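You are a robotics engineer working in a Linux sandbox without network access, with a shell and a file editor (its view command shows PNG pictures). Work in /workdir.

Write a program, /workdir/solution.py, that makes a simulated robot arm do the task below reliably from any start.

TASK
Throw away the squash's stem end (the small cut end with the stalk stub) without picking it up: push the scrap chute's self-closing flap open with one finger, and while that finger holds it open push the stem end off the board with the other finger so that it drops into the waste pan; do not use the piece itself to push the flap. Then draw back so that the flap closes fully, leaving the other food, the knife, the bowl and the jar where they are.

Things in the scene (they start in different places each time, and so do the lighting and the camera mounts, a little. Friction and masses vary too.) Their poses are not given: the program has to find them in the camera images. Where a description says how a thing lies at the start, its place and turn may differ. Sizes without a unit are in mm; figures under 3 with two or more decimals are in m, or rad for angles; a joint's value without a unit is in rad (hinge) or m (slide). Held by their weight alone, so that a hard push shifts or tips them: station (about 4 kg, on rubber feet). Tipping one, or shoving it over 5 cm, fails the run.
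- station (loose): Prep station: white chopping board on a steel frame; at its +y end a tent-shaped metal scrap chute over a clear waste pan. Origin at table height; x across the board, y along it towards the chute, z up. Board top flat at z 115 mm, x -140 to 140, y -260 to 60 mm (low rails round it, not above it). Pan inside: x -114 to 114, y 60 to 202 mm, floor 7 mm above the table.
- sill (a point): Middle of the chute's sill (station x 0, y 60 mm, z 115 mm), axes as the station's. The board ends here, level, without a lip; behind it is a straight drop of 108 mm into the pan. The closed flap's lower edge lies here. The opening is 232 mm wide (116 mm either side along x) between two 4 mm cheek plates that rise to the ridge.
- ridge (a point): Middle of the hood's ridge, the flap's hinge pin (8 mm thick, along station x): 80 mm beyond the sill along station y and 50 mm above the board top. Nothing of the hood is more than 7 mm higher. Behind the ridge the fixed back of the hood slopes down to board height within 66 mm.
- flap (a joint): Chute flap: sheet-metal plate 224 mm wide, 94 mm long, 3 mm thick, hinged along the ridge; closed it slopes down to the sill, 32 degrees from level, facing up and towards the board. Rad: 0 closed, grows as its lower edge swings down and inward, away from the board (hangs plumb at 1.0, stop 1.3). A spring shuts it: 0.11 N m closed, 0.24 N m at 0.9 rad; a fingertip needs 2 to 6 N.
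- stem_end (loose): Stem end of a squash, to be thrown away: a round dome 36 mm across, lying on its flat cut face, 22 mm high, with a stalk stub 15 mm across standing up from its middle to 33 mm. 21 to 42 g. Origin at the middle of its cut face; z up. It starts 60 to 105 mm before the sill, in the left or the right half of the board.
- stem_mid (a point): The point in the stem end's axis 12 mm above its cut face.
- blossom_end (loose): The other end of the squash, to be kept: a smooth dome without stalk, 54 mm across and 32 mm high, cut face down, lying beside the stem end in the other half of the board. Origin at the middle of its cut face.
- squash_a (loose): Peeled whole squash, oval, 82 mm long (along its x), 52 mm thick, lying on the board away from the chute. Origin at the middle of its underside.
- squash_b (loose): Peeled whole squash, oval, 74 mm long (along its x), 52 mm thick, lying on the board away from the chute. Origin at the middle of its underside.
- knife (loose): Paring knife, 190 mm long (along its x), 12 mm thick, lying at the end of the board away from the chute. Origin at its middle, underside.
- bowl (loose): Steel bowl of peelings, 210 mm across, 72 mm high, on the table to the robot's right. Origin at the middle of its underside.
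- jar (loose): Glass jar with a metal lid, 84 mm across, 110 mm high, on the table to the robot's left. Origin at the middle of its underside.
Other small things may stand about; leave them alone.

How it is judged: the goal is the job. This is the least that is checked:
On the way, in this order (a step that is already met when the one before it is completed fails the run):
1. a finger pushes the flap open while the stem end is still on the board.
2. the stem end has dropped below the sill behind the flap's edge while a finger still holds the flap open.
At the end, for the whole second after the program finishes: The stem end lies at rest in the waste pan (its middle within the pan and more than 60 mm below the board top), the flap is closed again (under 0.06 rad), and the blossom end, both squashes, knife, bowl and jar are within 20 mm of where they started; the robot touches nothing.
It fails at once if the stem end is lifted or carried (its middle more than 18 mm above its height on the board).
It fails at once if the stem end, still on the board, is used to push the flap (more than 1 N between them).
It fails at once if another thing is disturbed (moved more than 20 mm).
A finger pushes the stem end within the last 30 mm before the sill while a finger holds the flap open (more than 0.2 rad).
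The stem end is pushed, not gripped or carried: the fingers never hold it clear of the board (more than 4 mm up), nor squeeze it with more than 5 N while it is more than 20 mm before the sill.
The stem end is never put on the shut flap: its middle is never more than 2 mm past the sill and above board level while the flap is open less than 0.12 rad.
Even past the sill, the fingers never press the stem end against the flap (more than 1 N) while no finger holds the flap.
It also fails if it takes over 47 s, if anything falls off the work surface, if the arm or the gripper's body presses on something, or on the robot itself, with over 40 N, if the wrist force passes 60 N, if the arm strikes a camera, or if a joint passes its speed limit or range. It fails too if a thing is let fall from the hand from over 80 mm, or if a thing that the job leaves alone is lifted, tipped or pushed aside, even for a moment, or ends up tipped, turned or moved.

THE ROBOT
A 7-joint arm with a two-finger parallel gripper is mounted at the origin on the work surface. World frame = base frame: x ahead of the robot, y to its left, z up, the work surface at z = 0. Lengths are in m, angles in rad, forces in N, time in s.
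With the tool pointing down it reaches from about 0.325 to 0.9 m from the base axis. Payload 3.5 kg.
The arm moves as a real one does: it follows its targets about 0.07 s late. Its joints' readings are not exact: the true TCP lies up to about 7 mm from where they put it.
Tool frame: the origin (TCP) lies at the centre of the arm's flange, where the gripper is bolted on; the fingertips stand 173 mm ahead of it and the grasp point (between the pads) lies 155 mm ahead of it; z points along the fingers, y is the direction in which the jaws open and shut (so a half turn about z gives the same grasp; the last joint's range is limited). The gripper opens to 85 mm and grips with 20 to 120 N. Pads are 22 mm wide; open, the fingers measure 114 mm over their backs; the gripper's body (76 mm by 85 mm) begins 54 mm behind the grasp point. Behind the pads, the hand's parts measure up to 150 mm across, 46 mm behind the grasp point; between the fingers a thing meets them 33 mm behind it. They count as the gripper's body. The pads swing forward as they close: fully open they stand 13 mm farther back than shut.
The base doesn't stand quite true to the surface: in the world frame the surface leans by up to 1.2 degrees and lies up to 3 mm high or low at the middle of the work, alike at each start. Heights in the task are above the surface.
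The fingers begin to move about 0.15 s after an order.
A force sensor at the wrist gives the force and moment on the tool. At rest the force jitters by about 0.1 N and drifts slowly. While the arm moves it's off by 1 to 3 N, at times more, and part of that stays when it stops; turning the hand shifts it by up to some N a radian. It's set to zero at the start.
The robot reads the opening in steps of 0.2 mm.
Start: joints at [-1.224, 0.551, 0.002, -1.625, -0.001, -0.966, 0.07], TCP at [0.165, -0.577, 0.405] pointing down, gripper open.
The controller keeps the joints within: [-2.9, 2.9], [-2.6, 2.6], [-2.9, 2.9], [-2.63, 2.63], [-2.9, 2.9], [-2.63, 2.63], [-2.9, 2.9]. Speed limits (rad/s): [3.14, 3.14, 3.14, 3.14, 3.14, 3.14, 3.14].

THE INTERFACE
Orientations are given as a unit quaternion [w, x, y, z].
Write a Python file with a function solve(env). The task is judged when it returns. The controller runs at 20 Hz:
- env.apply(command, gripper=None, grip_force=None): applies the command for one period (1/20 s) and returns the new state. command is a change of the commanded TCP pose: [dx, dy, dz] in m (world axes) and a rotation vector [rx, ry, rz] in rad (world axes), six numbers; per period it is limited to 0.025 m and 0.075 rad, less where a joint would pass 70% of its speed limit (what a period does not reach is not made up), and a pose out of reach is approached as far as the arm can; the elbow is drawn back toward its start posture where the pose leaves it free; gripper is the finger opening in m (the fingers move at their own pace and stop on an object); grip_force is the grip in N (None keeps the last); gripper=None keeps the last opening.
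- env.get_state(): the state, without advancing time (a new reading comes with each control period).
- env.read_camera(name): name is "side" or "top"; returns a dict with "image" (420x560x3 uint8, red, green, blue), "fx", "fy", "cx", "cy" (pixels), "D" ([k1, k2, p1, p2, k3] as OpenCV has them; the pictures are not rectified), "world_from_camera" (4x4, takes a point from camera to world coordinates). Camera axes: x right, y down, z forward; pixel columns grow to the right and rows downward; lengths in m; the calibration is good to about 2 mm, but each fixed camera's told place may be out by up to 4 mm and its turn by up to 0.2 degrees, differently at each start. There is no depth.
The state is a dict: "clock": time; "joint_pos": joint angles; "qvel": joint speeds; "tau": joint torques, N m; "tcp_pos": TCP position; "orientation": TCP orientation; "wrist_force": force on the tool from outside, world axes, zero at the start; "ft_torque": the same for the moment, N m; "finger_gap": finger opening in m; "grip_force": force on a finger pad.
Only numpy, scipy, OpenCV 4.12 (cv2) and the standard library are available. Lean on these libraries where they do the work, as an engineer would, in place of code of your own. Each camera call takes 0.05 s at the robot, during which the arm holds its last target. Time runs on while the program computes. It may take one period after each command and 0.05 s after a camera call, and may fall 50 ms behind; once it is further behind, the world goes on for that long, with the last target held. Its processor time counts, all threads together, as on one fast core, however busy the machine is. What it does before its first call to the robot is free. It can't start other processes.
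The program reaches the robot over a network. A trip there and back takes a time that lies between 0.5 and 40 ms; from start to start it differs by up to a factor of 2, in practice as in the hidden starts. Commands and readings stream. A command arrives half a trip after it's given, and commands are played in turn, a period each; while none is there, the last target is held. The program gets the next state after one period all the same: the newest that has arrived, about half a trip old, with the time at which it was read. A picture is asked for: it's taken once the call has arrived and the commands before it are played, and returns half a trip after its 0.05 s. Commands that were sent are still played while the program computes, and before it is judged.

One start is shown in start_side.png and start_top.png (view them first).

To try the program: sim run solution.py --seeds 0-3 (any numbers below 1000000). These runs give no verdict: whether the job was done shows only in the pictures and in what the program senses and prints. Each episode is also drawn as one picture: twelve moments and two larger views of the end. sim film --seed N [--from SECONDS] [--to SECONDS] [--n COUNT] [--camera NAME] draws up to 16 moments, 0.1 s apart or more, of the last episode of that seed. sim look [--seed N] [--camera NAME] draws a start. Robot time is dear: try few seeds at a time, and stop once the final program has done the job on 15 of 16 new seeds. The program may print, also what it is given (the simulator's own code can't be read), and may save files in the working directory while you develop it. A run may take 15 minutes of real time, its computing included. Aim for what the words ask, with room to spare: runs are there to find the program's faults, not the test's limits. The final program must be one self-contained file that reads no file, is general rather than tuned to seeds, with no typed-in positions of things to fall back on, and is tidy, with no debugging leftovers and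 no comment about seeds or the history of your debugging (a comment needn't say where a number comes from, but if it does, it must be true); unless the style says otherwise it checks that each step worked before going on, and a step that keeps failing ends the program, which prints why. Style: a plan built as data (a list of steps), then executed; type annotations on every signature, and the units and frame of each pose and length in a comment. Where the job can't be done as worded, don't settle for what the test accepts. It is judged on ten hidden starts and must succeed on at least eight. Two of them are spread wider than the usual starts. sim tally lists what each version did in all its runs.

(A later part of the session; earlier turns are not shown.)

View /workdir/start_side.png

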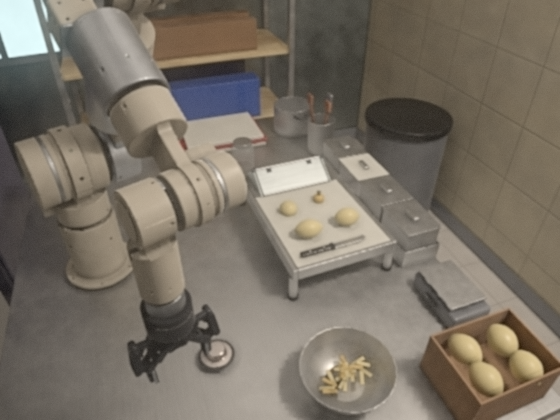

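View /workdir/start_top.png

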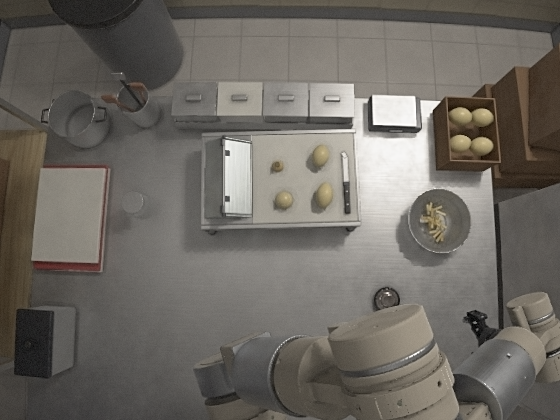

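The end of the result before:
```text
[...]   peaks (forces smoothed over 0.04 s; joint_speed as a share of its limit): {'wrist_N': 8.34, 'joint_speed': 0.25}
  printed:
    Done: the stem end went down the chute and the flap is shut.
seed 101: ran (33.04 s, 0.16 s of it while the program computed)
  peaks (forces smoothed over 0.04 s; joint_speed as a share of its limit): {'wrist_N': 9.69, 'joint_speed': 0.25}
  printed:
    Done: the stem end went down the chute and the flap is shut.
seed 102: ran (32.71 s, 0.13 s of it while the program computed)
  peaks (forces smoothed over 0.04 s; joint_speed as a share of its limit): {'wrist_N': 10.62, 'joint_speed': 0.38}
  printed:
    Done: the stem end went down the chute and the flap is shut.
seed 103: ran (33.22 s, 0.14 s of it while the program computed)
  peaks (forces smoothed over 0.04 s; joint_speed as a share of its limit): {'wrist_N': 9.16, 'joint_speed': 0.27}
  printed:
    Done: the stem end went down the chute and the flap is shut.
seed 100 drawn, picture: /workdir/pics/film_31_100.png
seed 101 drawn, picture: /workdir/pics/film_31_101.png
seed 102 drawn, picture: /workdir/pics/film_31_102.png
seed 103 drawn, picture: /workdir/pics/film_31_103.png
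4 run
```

```bash
cd /workdir; ls pics | grep -q '_115.png' || sim run solution.py --seeds 104-115 | grep -v -E 'drawn|printed'; python3 - <<'E'
import glob,cv2,numpy as np
T=[]
for s in range(100,116):
    im=cv2.imread(sorted(glob.glob(f'pics/film_*_{s}.png'))[-1])
    t=cv2.resize(im[790:980,150:440],None,fx=1.4,fy=1.4,interpolation=cv2.INTER_CUBIC);cv2.putText(t,str(s),(5,20),0,.6,(0,255,0),2);T.append(t)
cv2.imwrite('top.png',np.vstack([np.hstack(T[i:i+4]) for i in range(0,16,4)]))
E
cp $(sim film --seed 101 --from 23.2 --to 26.2 --n 16 --camera side | awk '{print $2}') side.png
```

View /workdir/top.png

View /workdir/side.png

```text
seed 104: ran (32.16 s, 0.14 s of it while the program computed)
  peaks (forces smoothed over 0.04 s; joint_speed as a share of its limit): {'wrist_N': 8.62, 'joint_speed': 0.26}
    Done: the stem end went down the chute and the flap is shut.
seed 105: ran (32.74 s, 0.14 s of it while the program computed)
  peaks (forces smoothed over 0.04 s; joint_speed as a share of its limit): {'wrist_N': 10.2, 'joint_speed': 0.27}
    Done: the stem end went down the chute and the flap is shut.
seed 106: ran (33.72 s, 0.16 s of it while the program computed)
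  peaks (forces smoothed over 0.04 s; joint_speed as a share of its limit): {'wrist_N': 7.96, 'joint_speed': 0.35}
    Done: the stem end went down the chute and the flap is shut.
seed 107: ran (32.71 s, 0.13 s of it while the program computed)
  peaks (forces smoothed over 0.04 s; joint_speed as a share of its limit): {'wrist_N': 13.04, 'joint_speed': 0.36}
    Done: the stem end went down the chute and the flap is shut.
seed 108: ran (33.76 s, 0.16 s of it while the program computed)
  peaks (forces smoothed over 0.04 s; joint_speed as a share of its limit): {'wrist_N': 11.11, 'joint_speed': 0.36}
    Done: the stem end went down the chute and the flap is shut.
seed 109: ran (36.98 s, 0.19 s of it while the program computed)
  peaks (forces smoothed over 0.04 s; joint_speed as a share of its limit): {'wrist_N': 10.28, 'joint_speed': 0.35}
    Done: the stem end went down the chute and the flap is shut.
seed 110: ran (32.61 s, 0.17 s of it while the program computed)
  peaks (forces smoothed over 0.04 s; joint_speed as a share of its limit): {'wrist_N': 8.43, 'joint_speed': 0.34}
    Done: the stem end went down the chute and the flap is shut.
seed 111: ran (36.43 s, 0.17 s of it while the program computed)
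  peaks (forces smoothed over 0.04 s; joint_speed as a share of its limit): {'wrist_N': 9.36, 'joint_speed': 0.24}
    Done: the stem end went down the chute and the flap is shut.
seed 112: ran (32.72 s, 0.12 s of it while the program computed)
  peaks (forces smoothed over 0.04 s; joint_speed as a share of its limit): {'wrist_N': 9.18, 'joint_speed': 0.28}
    Done: the stem end went down the chute and the flap is shut.
seed 113: ran (31.57 s, 0.17 s of it while the program computed)
  peaks (forces smoothed over 0.04 s; joint_speed as a share of its limit): {'wrist_N': 8.64, 'joint_speed': 0.27}
    Done: the stem end went down the chute and the flap is shut.
seed 114: ran (33.06 s, 0.15 s of it while the program computed)
  peaks (forces smoothed over 0.04 s; joint_speed as a share of its limit): {'wrist_N': 9.54, 'joint_speed': 0.27}
    Done: the stem end went down the chute and the flap is shut.
seed 115: ran (33.05 s, 0.17 s of it while the program computed)
  peaks (forces smoothed over 0.04 s; joint_speed as a share of its limit): {'wrist_N': 11.55, 'joint_speed': 0.36}
    Done: the stem end went down the chute and the flap is shut.
12 run
```

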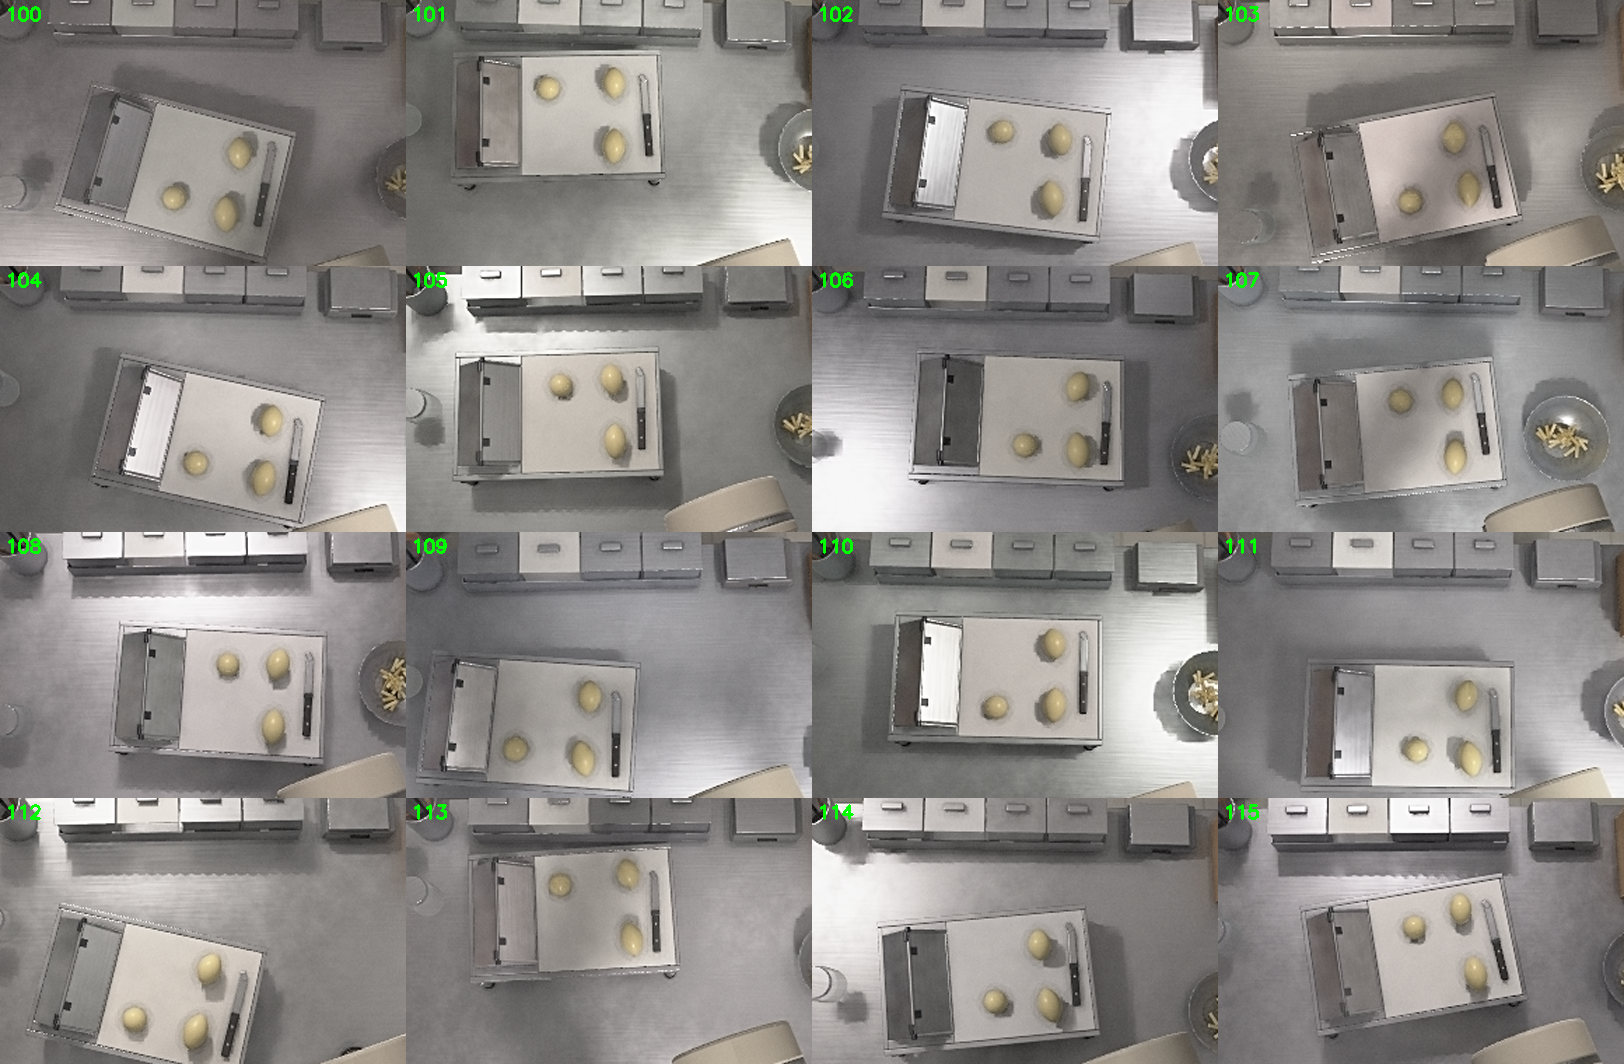

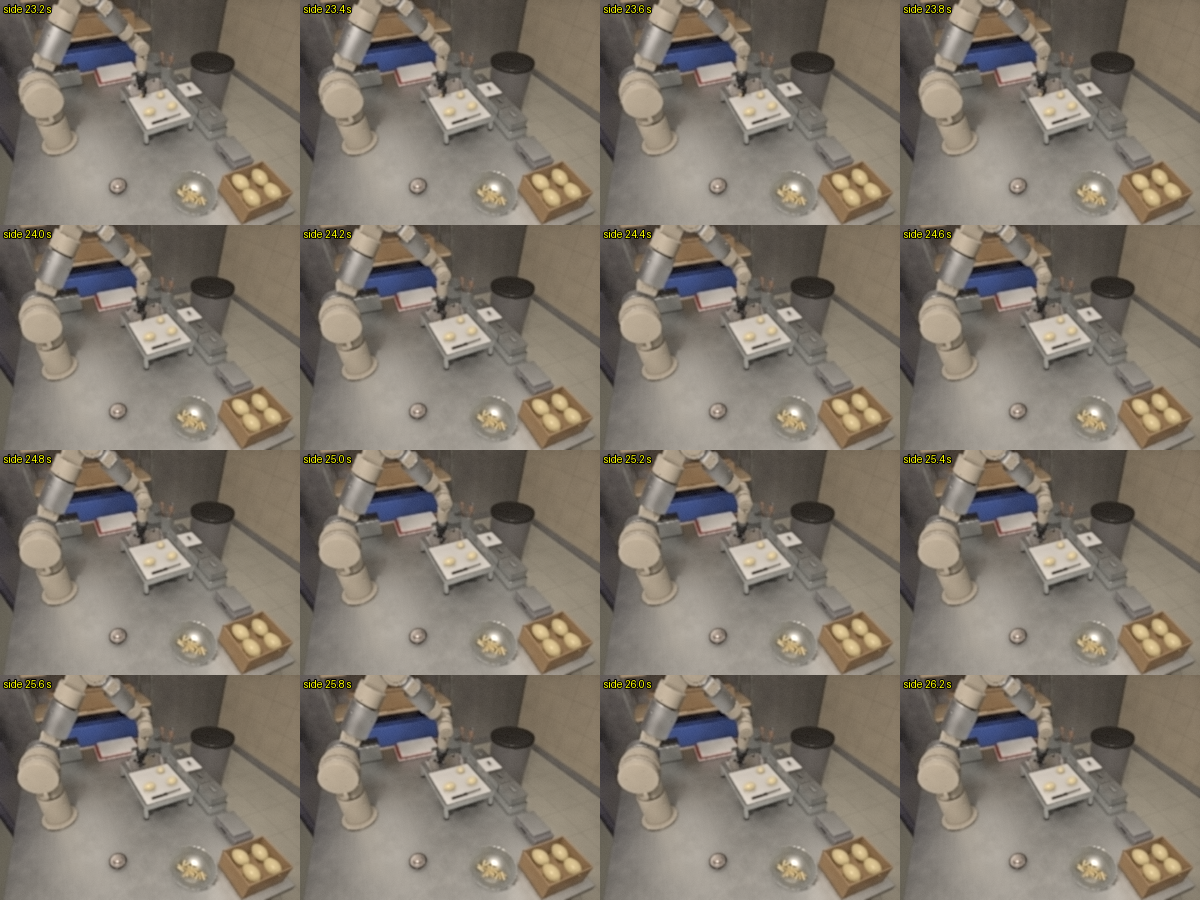

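```bash
cd /workdir; for s in $(seq 200 299); do [ -f looks/$s.png ] || cp $(sim look --seed $s --camera top | awk '{print $2}') looks/$s.png; done
sed -e 's/range(10,60)/range(200,300)/; s/range(0,50,10)/range(0,100,10)/' looks.py > looks2.py; python3 looks2.py | tail -100 > l.txt; grep -c "stem \[" l.txt; grep -v "stem \[" l.txt; sim tally | tail -25
```

View /workdir/top.png

```text
94
210 found no board with a stem end and three larger pieces on it
228 found no board with a stem end and three larger pieces on it
284 found no board with a stem end and three larger pieces on it
291 found no board with a stem end and three larger pieces on it
292 found no board with a stem end and three larger pieces on it
295 found no board with a stem end and three larger pieces on it
version 1, grab.py: 6 runs, on seeds 0-5; peak wrist force 0 N, highest fall 0 mm, largest shift of a thing to be left alone 0 mm
version 2, t1.py: 1 runs, on seeds 0; peak wrist force 11 N, highest fall 0 mm, largest shift of a thing to be left alone 0 mm
version 3, t2.py: 1 runs, on seeds 1; peak wrist force 18 N, highest fall 0 mm, largest shift of a thing to be left alone 0 mm
version 4, dev.py: 2 runs, on seeds 0-1; peak wrist force 15 N, highest fall 42 mm, largest shift of a thing to be left alone 0 mm
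version 5, grab.py: 10 runs, on seeds 15,25,27,31,34,41,50,54-55,58; peak wrist force 0 N, highest fall 0 mm, largest shift of a thing to be left alone 0 mm
version 6, dev.py: 4 runs, on seeds 11,31,35,49; peak wrist force 51 N, highest fall 38 mm, largest shift of a thing to be left alone 0 mm
version 7, dev.py: 3 runs, on seeds 27,31,41; peak wrist force 9 N, highest fall 47 mm, largest shift of a thing to be left alone 0 mm
version 8, solution.py as it stands: 16 runs, on seeds 100-115; peak wrist force 13 N, highest fall 51 mm, largest shift of a thing to be left alone 0 mm
```

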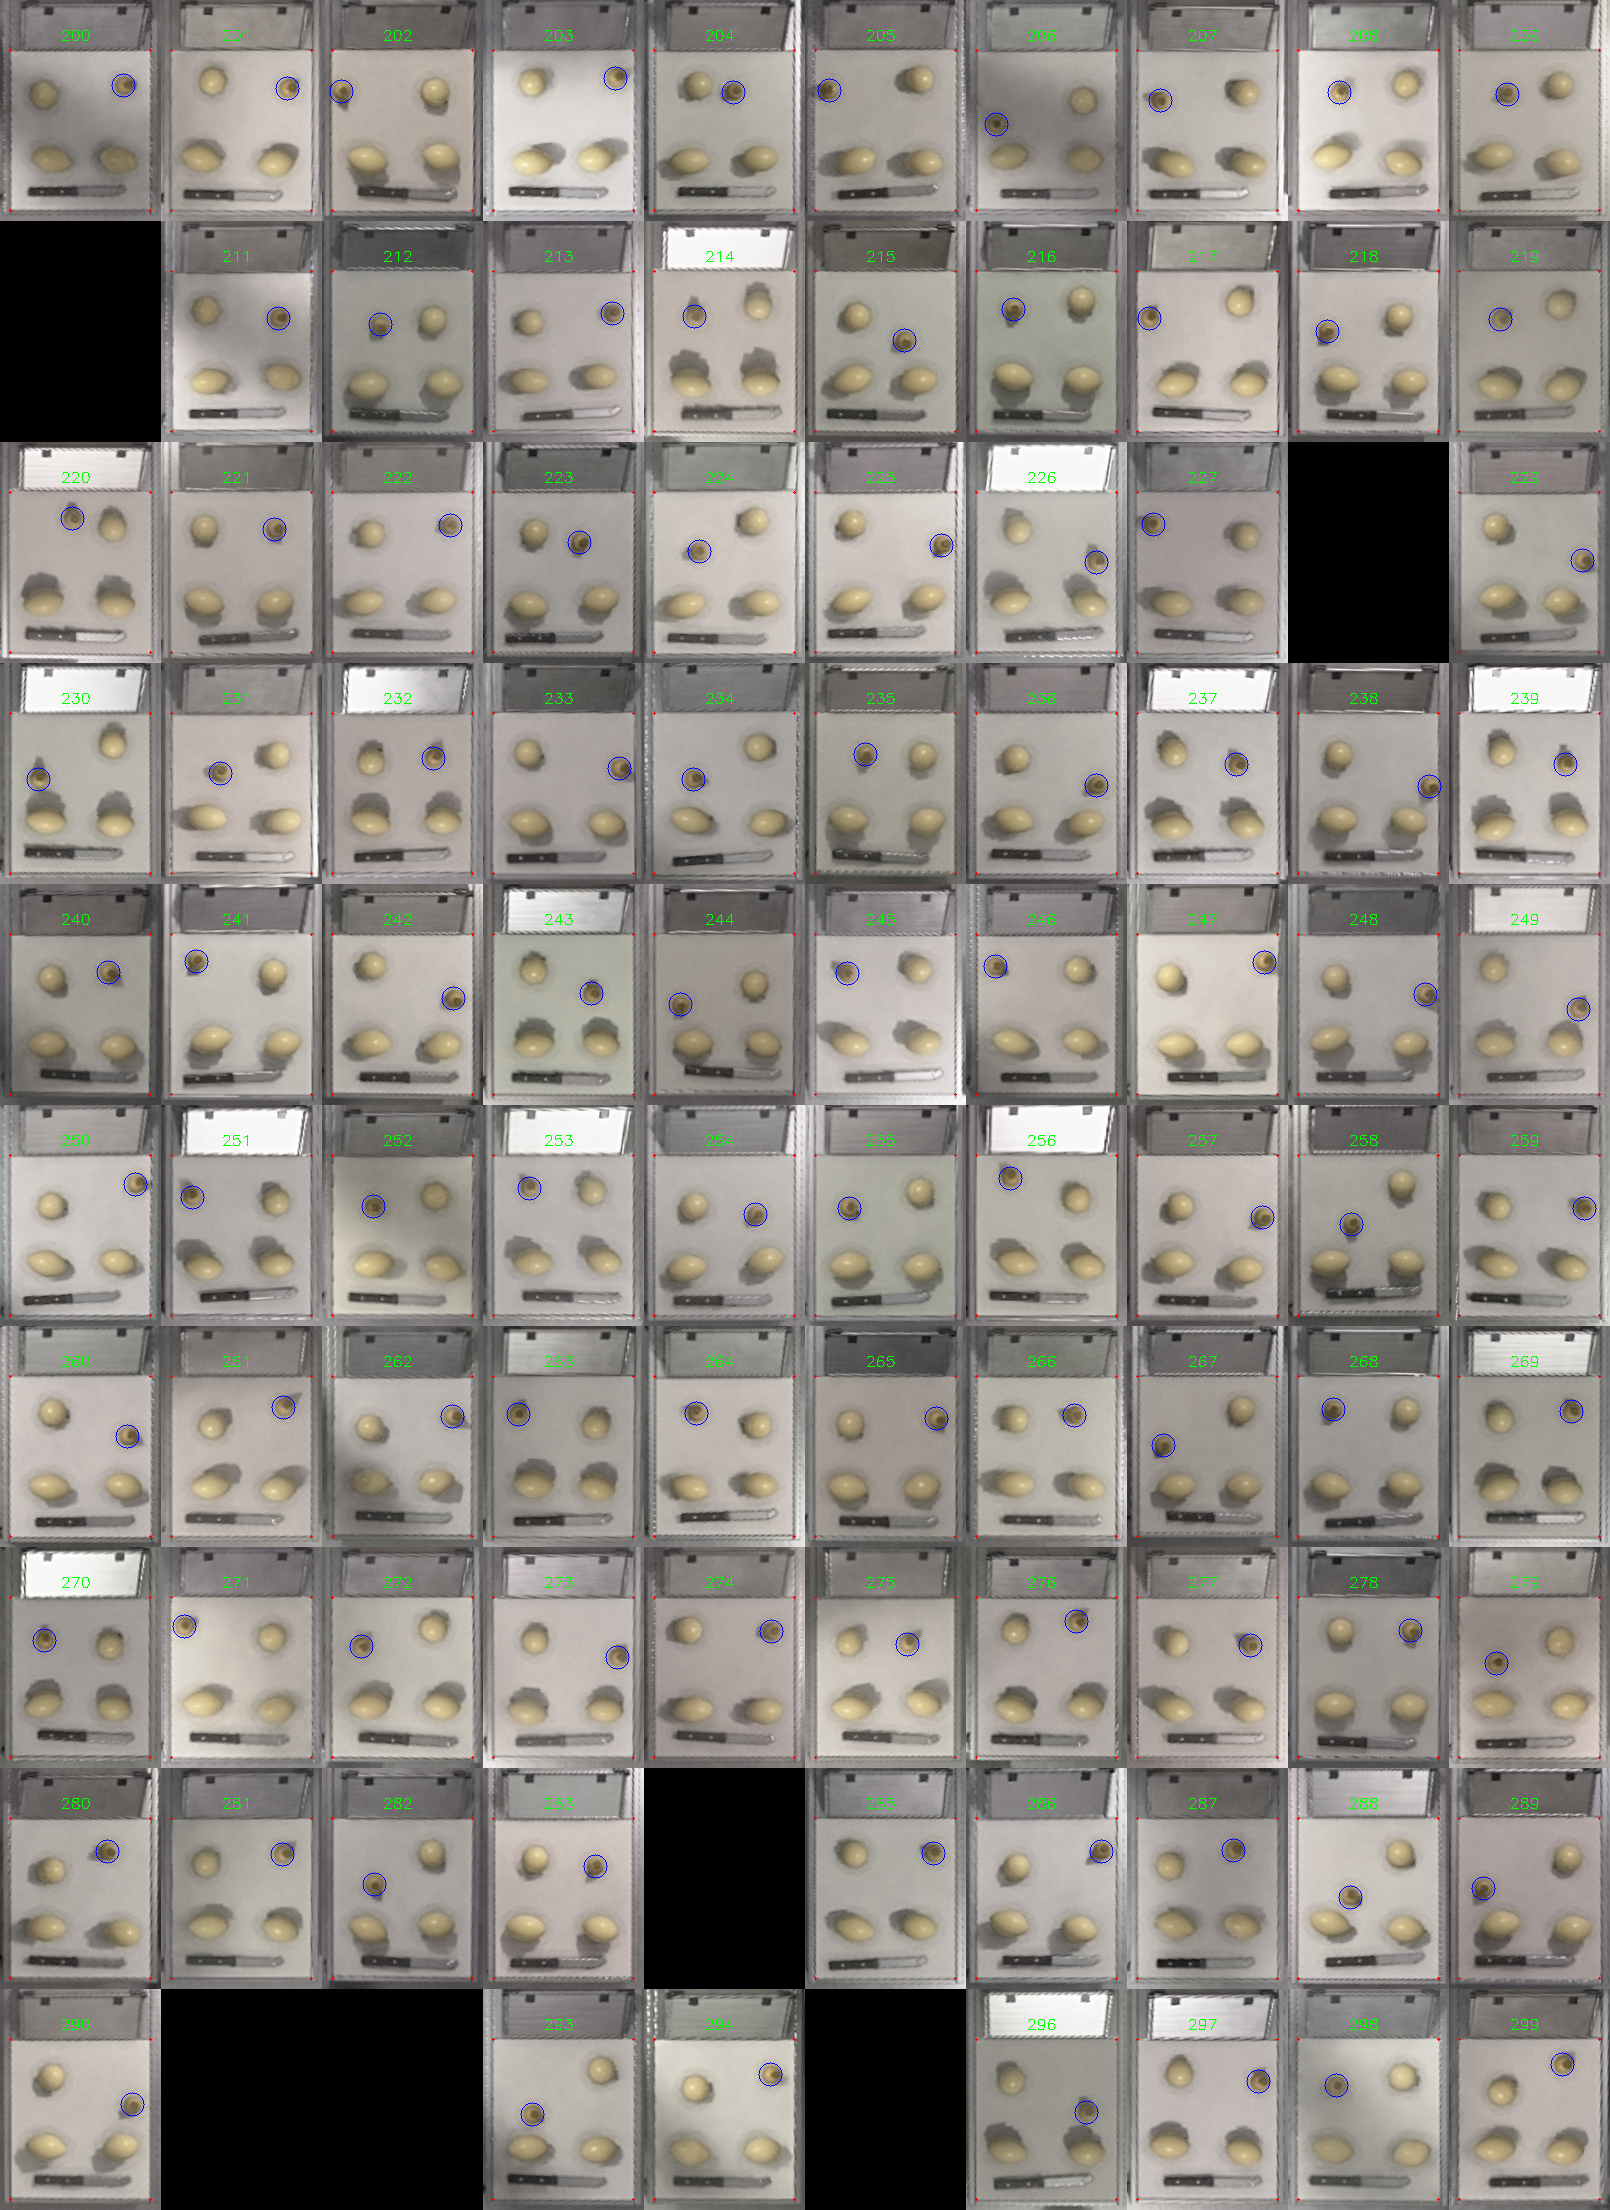

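```bash
cd /workdir; cat > l4.py <<'E'
import pickle,glob
src=open('solution.py').read().replace('    return [middle for score','    global SC;SC=[round(m[0],2) for m in matches[:4]]\n    return [middle for score').replace('score > 0.35','score > 0')
exec(src)
c=pickle.load(open('data/s0.pkl','rb'))['top'][0];T=[]
for s in (210,228,284,291,292,295):
    sh=dict(c,image=cv2.imread(f'looks/{s}.png')[:,:,::-1].astype(np.float32));g=log_grey(sh)
    m=refine_board(g,search_board(g)[0]);sill=m@level_frame(0,.16,0,0)
    print(s,SC,[(round(p.radius*1e3,1),(p.centre*1e3).round().tolist()) for p in find_food(sh,sill)])
    v=plan_view(sh,sill,(-.2,.2,-.4,.15),.001);y=np.clip(yellowness(v)*800,0,255);v=v.astype(np.uint8)[:,:,::-1].copy()
    for x in(60,340):
        for yy in(80,400):cv2.circle(v,(x,yy),2,(0,0,255),-1)
    T.append(np.hstack([v[::-1],cv2.applyColorMap(y.astype(np.uint8),cv2.COLORMAP_JET)[::-1]]))
cv2.imwrite('side.png',np.vstack([np.hstack(T[i:i+2]) for i in(0,2,4)]))
for f in sorted(glob.glob('data/s*.pkl')):
    d=pickle.load(open(f,'rb'))['top'];search_board(log_grey(dict(d[0],image=np.mean([c['image'] for c in d],0,dtype=np.float32))));print(f,SC)
E
python3 l4.py
```

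View /workdir/side.png

```text
210 [0.51, 0.49, 0.4, 0.34] [(17.8, [116.0, -300.0]), (18.5, [-77.0, -113.0]), (27.7, [55.0, -79.0]), (30.1, [73.0, -210.0]), (31.5, [-60.0, -214.0])]
228 [0.36, 0.36, 0.34, 0.33] [(13.5, [8.0, 26.0]), (19.1, [-68.0, 17.0])]
284 [0.34, 0.32, 0.22, 0.22] [(18.5, [-106.0, -136.0]), (27.0, [61.0, -80.0]), (30.2, [74.0, -216.0]), (31.3, [-59.0, -222.0])]
291 [0.53, 0.5, 0.38, 0.34] [(14.8, [111.0, -296.0]), (18.6, [-29.0, -137.0]), (27.4, [66.0, -103.0]), (30.4, [74.0, -220.0]), (31.4, [-73.0, -225.0])]
292 [0.23, 0.23, 0.22, 0.22] [(24.5, [-92.0, 21.0]), (28.5, [-120.0, -123.0])]
295 [0.29, 0.26, 0.21, 0.2] [(28.1, [82.0, -280.0]), (36.6, [123.0, -271.0])]
data/s0.pkl [0.52, 0.51, 0.43, 0.39]
data/s1.pkl [0.53, 0.53, 0.39, 0.38]
data/s15.pkl [0.54, 0.53, 0.39, 0.31]
data/s2.pkl [0.52, 0.51, 0.46, 0.35]
data/s25.pkl [0.52, 0.43, 0.38, 0.32]
data/s27.pkl [0.49, 0.49, 0.4, 0.35]
data/s3.pkl [0.52, 0.52, 0.43, 0.41]
data/s31.pkl [0.5, 0.5, 0.44, 0.37]
data/s34.pkl [0.54, 0.49, 0.45, 0.29]
data/s4.pkl [0.5, 0.48, 0.41, 0.29]
data/s41.pkl [0.57, 0.51, 0.51, 0.29]
data/s5.pkl [0.55, 0.53, 0.52, 0.39]
data/s50.pkl [0.5, 0.46, 0.4, 0.33]
data/s54.pkl [0.51, 0.5, 0.41, 0.38]
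data/s55.pkl [0.53, 0.52, 0.45, 0.38]
data/s58.pkl [0.52, 0.5, 0.43, 0.24]
```

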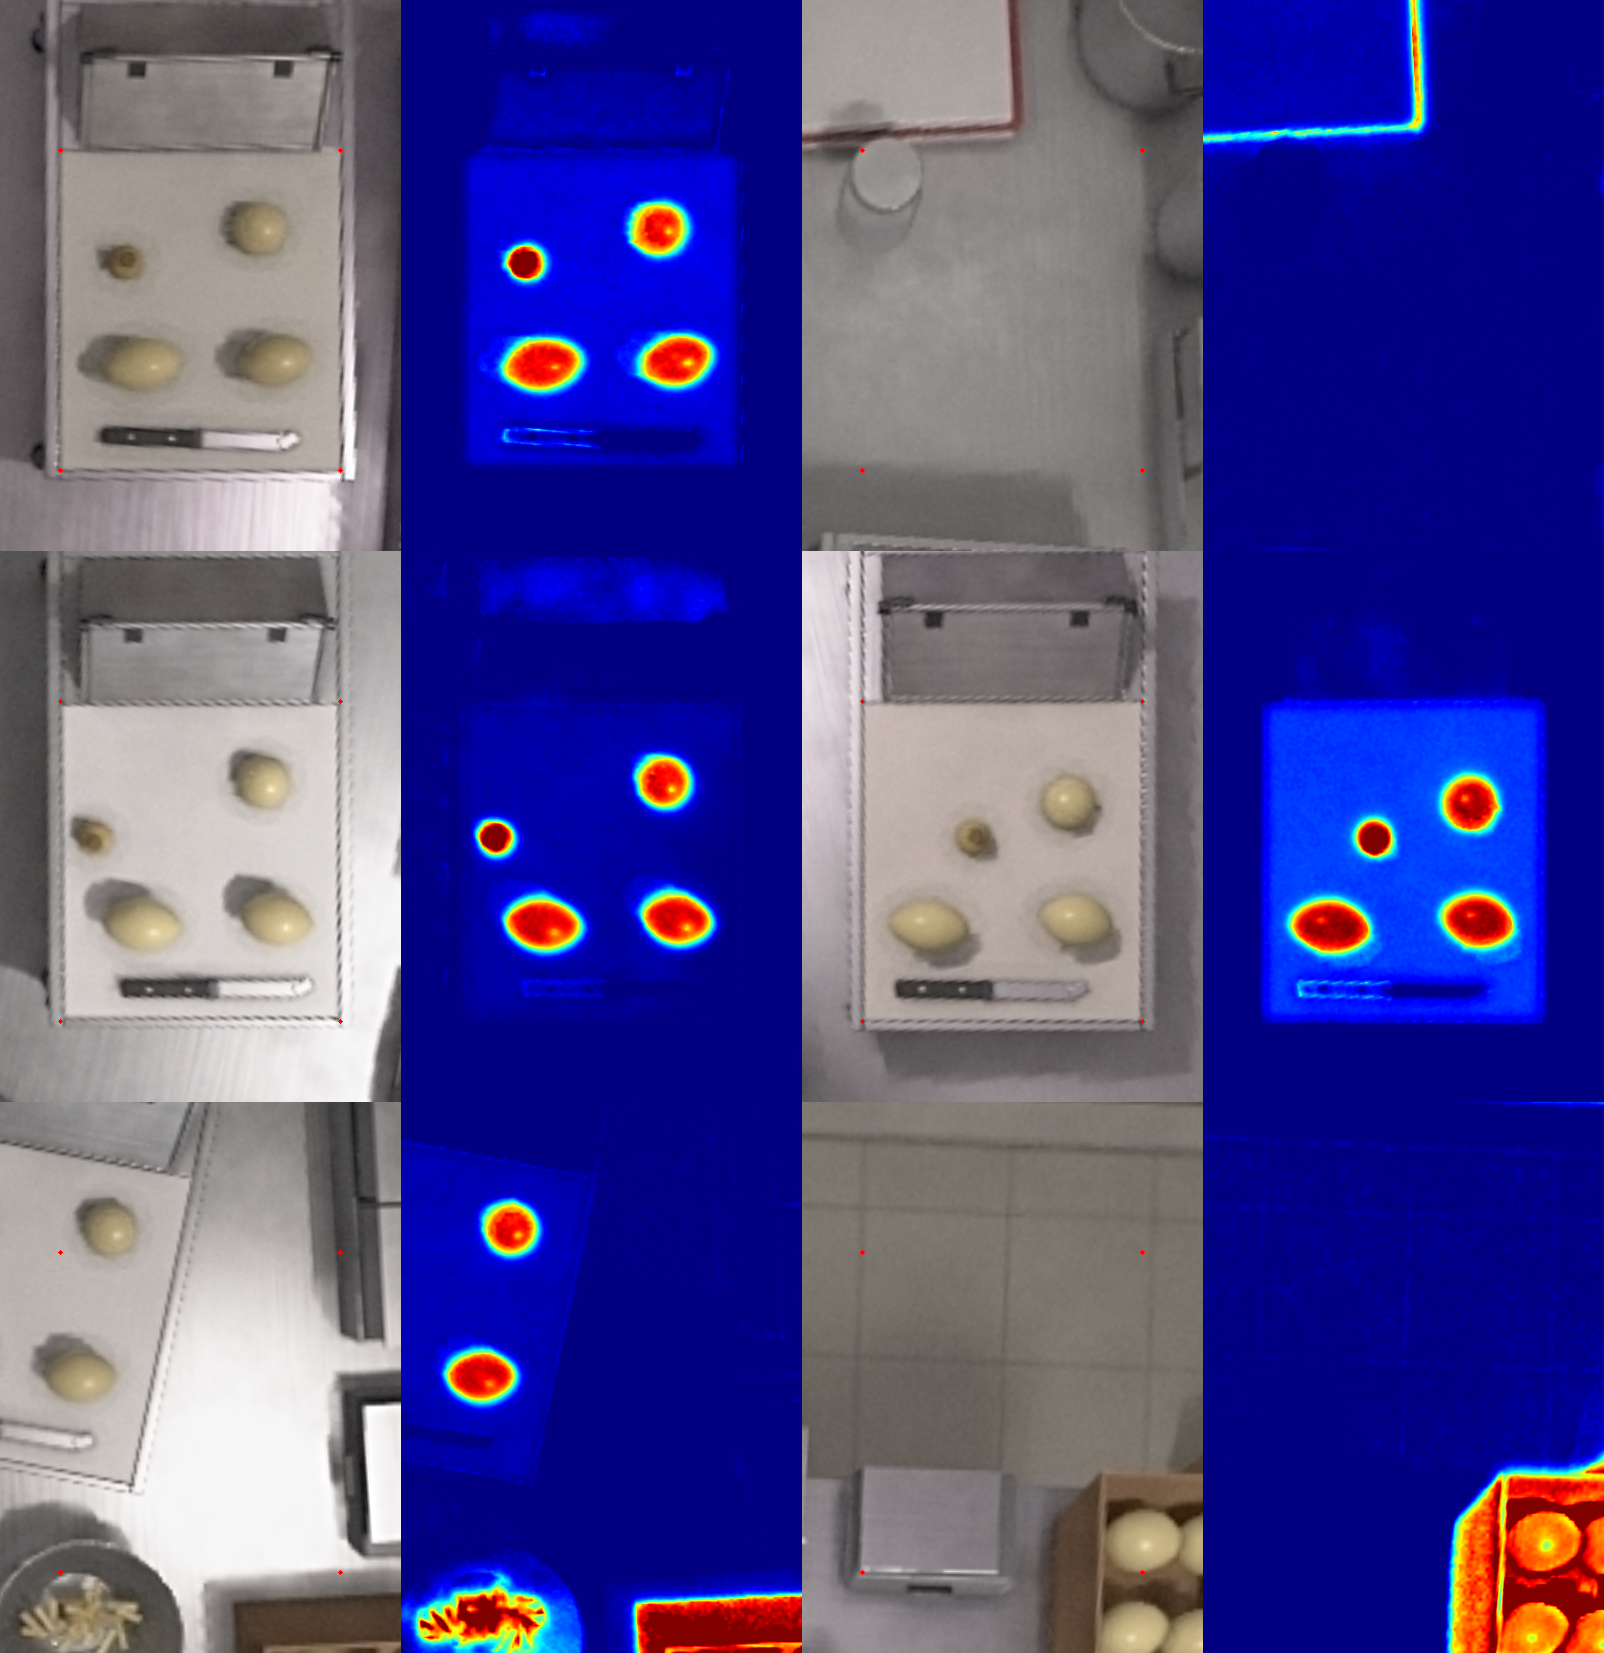

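```bash
cd /workdir; cat > l5.py <<'E'
import pickle,glob,cv2,numpy as np,importlib
s=open('solution.py').read()
a='''    yellow = cv2.morphologyEx(yellow, cv2.MORPH_TOPHAT, np.ones((81, 81), np.uint8))  # drops the light's own tint
'''
open('cand.py','w').write(s.replace(a,'').replace('FAINT_YELLOW + np.median(yellow)','FAINT_YELLOW'))
import solution as A,cand as B
c=pickle.load(open('data/s0.pkl','rb'))['top'][0]
def go(M,f,dz=0):
    T=c['world_from_camera'].copy();T[2,3]+=dz
    class E:
        def read_camera(self,n):return dict(c,world_from_camera=T,image=cv2.imread(f)[:,:,::-1])
    try:sc=M.survey(E());return np.r_[sc.stem.centre*1e3,len(sc.kept)]
    except M.StepFailed:return None
d=[]
for f in sorted(glob.glob('looks/*.png')):
    x,y=go(A,f),go(B,f)
    if x is None or y is None:print(f,x,y,[go(B,f,z) is not None for z in(-.02,.01,.02,.03,.04)])
    else:d.append(np.abs(x-y))
print(len(d),np.max(d,0))
E
python3 l5.py
```

```text
looks/210.png None [ -76.6323687 -112.7179605    3.       ] [True, True, True, True, True]
looks/228.png None None [False, True, True, True, True]
looks/284.png None None [False, True, True, True, True]
looks/291.png None [ -29.35373524 -137.29022856    3.        ] [False, True, True, True, True]
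looks/292.png None None [False, True, True, True, True]
looks/295.png None None [False, True, True, True, True]
144 [0.46542866 0.15126566 1.        ]
```

```bash
cd /workdir; cp cand.py solution.py; for s in 204 210 220 228 284 291-292 295 300-307; do sim run solution.py --seeds $s | grep -v -E 'drawn|printed|run$'; done; sim tally | tail -1; python3 - <<'E'
import glob,cv2,numpy as np
T=[]
for s in [204,210,220,228,284,291,292,295,*range(300,308)]:
    im=cv2.imread(sorted(glob.glob(f'pics/film_*_{s}.png'))[-1])
    t=cv2.resize(im[790:980,150:440],None,fx=1.4,fy=1.4,interpolation=cv2.INTER_CUBIC);cv2.putText(t,str(s),(5,20),0,.6,(0,255,0),2);T.append(t)
cv2.imwrite('top.png',np.vstack([np.hstack(T[i:i+4]) for i in range(0,16,4)]))
E
mkdir -p dev; for f in *.py l.txt side.png data looks; do [ $f = solution.py ] || mv $f dev/; done; rm -rf __pycache__; ls
```

View /workdir/top.png

```text
seed 204: ran (32.33 s, 0.14 s of it while the program computed)
  peaks (forces smoothed over 0.04 s; joint_speed as a share of its limit): {'wrist_N': 9.53, 'joint_speed': 0.32}
    Done: the stem end went down the chute and the flap is shut.
seed 210: ran (33.62 s, 0.14 s of it while the program computed)
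  peaks (forces smoothed over 0.04 s; joint_speed as a share of its limit): {'wrist_N': 10.17, 'joint_speed': 0.27}
    Done: the stem end went down the chute and the flap is shut.
seed 220: ran (32.12 s, 0.15 s of it while the program computed)
  peaks (forces smoothed over 0.04 s; joint_speed as a share of its limit): {'wrist_N': 10.29, 'joint_speed': 0.34}
    Done: the stem end went down the chute and the flap is shut.
seed 228: ran (32.62 s, 0.14 s of it while the program computed)
  peaks (forces smoothed over 0.04 s; joint_speed as a share of its limit): {'wrist_N': 8.15, 'joint_speed': 0.45}
    Done: the stem end went down the chute and the flap is shut.
seed 284: ran (34.03 s, 0.13 s of it while the program computed)
  peaks (forces smoothed over 0.04 s; joint_speed as a share of its limit): {'wrist_N': 9.98, 'joint_speed': 0.33}
    Done: the stem end went down the chute and the flap is shut.
seed 291: ran (34.06 s, 0.13 s of it while the program computed)
  peaks (forces smoothed over 0.04 s; joint_speed as a share of its limit): {'wrist_N': 10.48, 'joint_speed': 0.37}
    Done: the stem end went down the chute and the flap is shut.
seed 292: ran (32.24 s, 0.13 s of it while the program computed)
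  peaks (forces smoothed over 0.04 s; joint_speed as a share of its limit): {'wrist_N': 15.13, 'joint_speed': 0.35}
    Stopped at 'the stem end is gone and the rest in place': the stem end is still in sight.
seed 295: ran (32.01 s, 0.13 s of it while the program computed)
  peaks (forces smoothed over 0.04 s; joint_speed as a share of its limit): {'wrist_N': 9.76, 'joint_speed': 0.27}
    Done: the stem end went down the chute and the flap is shut.
seed 300: ran (33.23 s, 0.13 s of it while the program computed)
  peaks (forces smoothed over 0.04 s; joint_speed as a share of its limit): {'wrist_N': 12.85, 'joint_speed': 0.37}
    Done: the stem end went down the chute and the flap is shut.
seed 301: ran (33.97 s, 0.14 s of it while the program computed)
  peaks (forces smoothed over 0.04 s; joint_speed as a share of its limit): {'wrist_N': 9.8, 'joint_speed': 0.34}
    Done: the stem end went down the chute and the flap is shut.
seed 302: ran (32.41 s, 0.13 s of it while the program computed)
  peaks (forces smoothed over 0.04 s; joint_speed as a share of its limit): {'wrist_N': 8.71, 'joint_speed': 0.37}
    Done: the stem end went down the chute and the flap is shut.
seed 303: ran (31.32 s, 0.14 s of it while the program computed)
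  peaks (forces smoothed over 0.04 s; joint_speed as a share of its limit): {'wrist_N': 9.1, 'joint_speed': 0.28}
    Done: the stem end went down the chute and the flap is shut.
seed 304: ran (32.85 s, 0.14 s of it while the program computed)
  peaks (forces smoothed over 0.04 s; joint_speed as a share of its limit): {'wrist_N': 8.29, 'joint_speed': 0.27}
    Done: the stem end went down the chute and the flap is shut.
seed 305: ran (33.75 s, 0.12 s of it while the program computed)
  peaks (forces smoothed over 0.04 s; joint_speed as a share of its limit): {'wrist_N': 11.12, 'joint_speed': 0.39}
    Done: the stem end went down the chute and the flap is shut.
seed 306: ran (33.08 s, 0.12 s of it while the program computed)
  peaks (forces smoothed over 0.04 s; joint_speed as a share of its limit): {'wrist_N': 12.92, 'joint_speed': 0.35}
    Done: the stem end went down the chute and the flap is shut.
seed 307: ran (33.62 s, 0.15 s of it while the program computed)
  peaks (forces smoothed over 0.04 s; joint_speed as a share of its limit): {'wrist_N': 11.39, 'joint_speed': 0.27}
    Done: the stem end went down the chute and the flap is shut.
version 9, solution.py as it stands: 16 runs, on seeds 204,210,220,228,284,291-292,295,300-307; peak wrist force 15 N, highest fall 49 mm, largest shift of a thing to be left alone 0 mm
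dev
pics
solution.py
start_side.png
start_top.png
top.png
```

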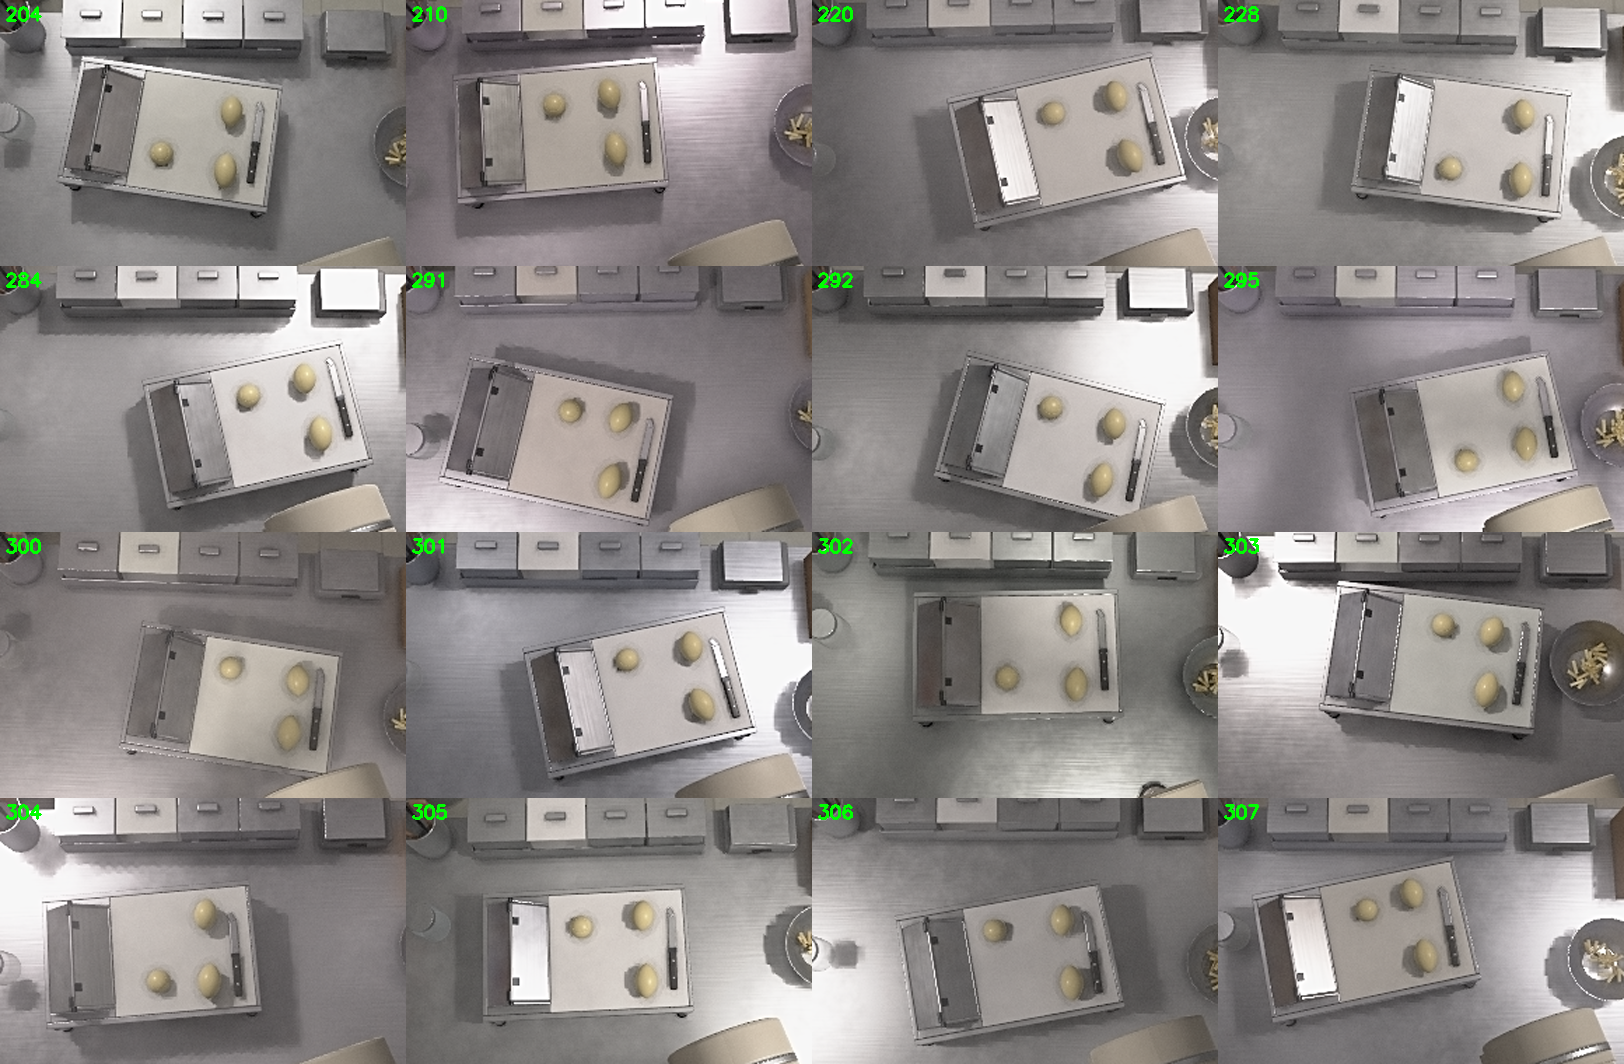

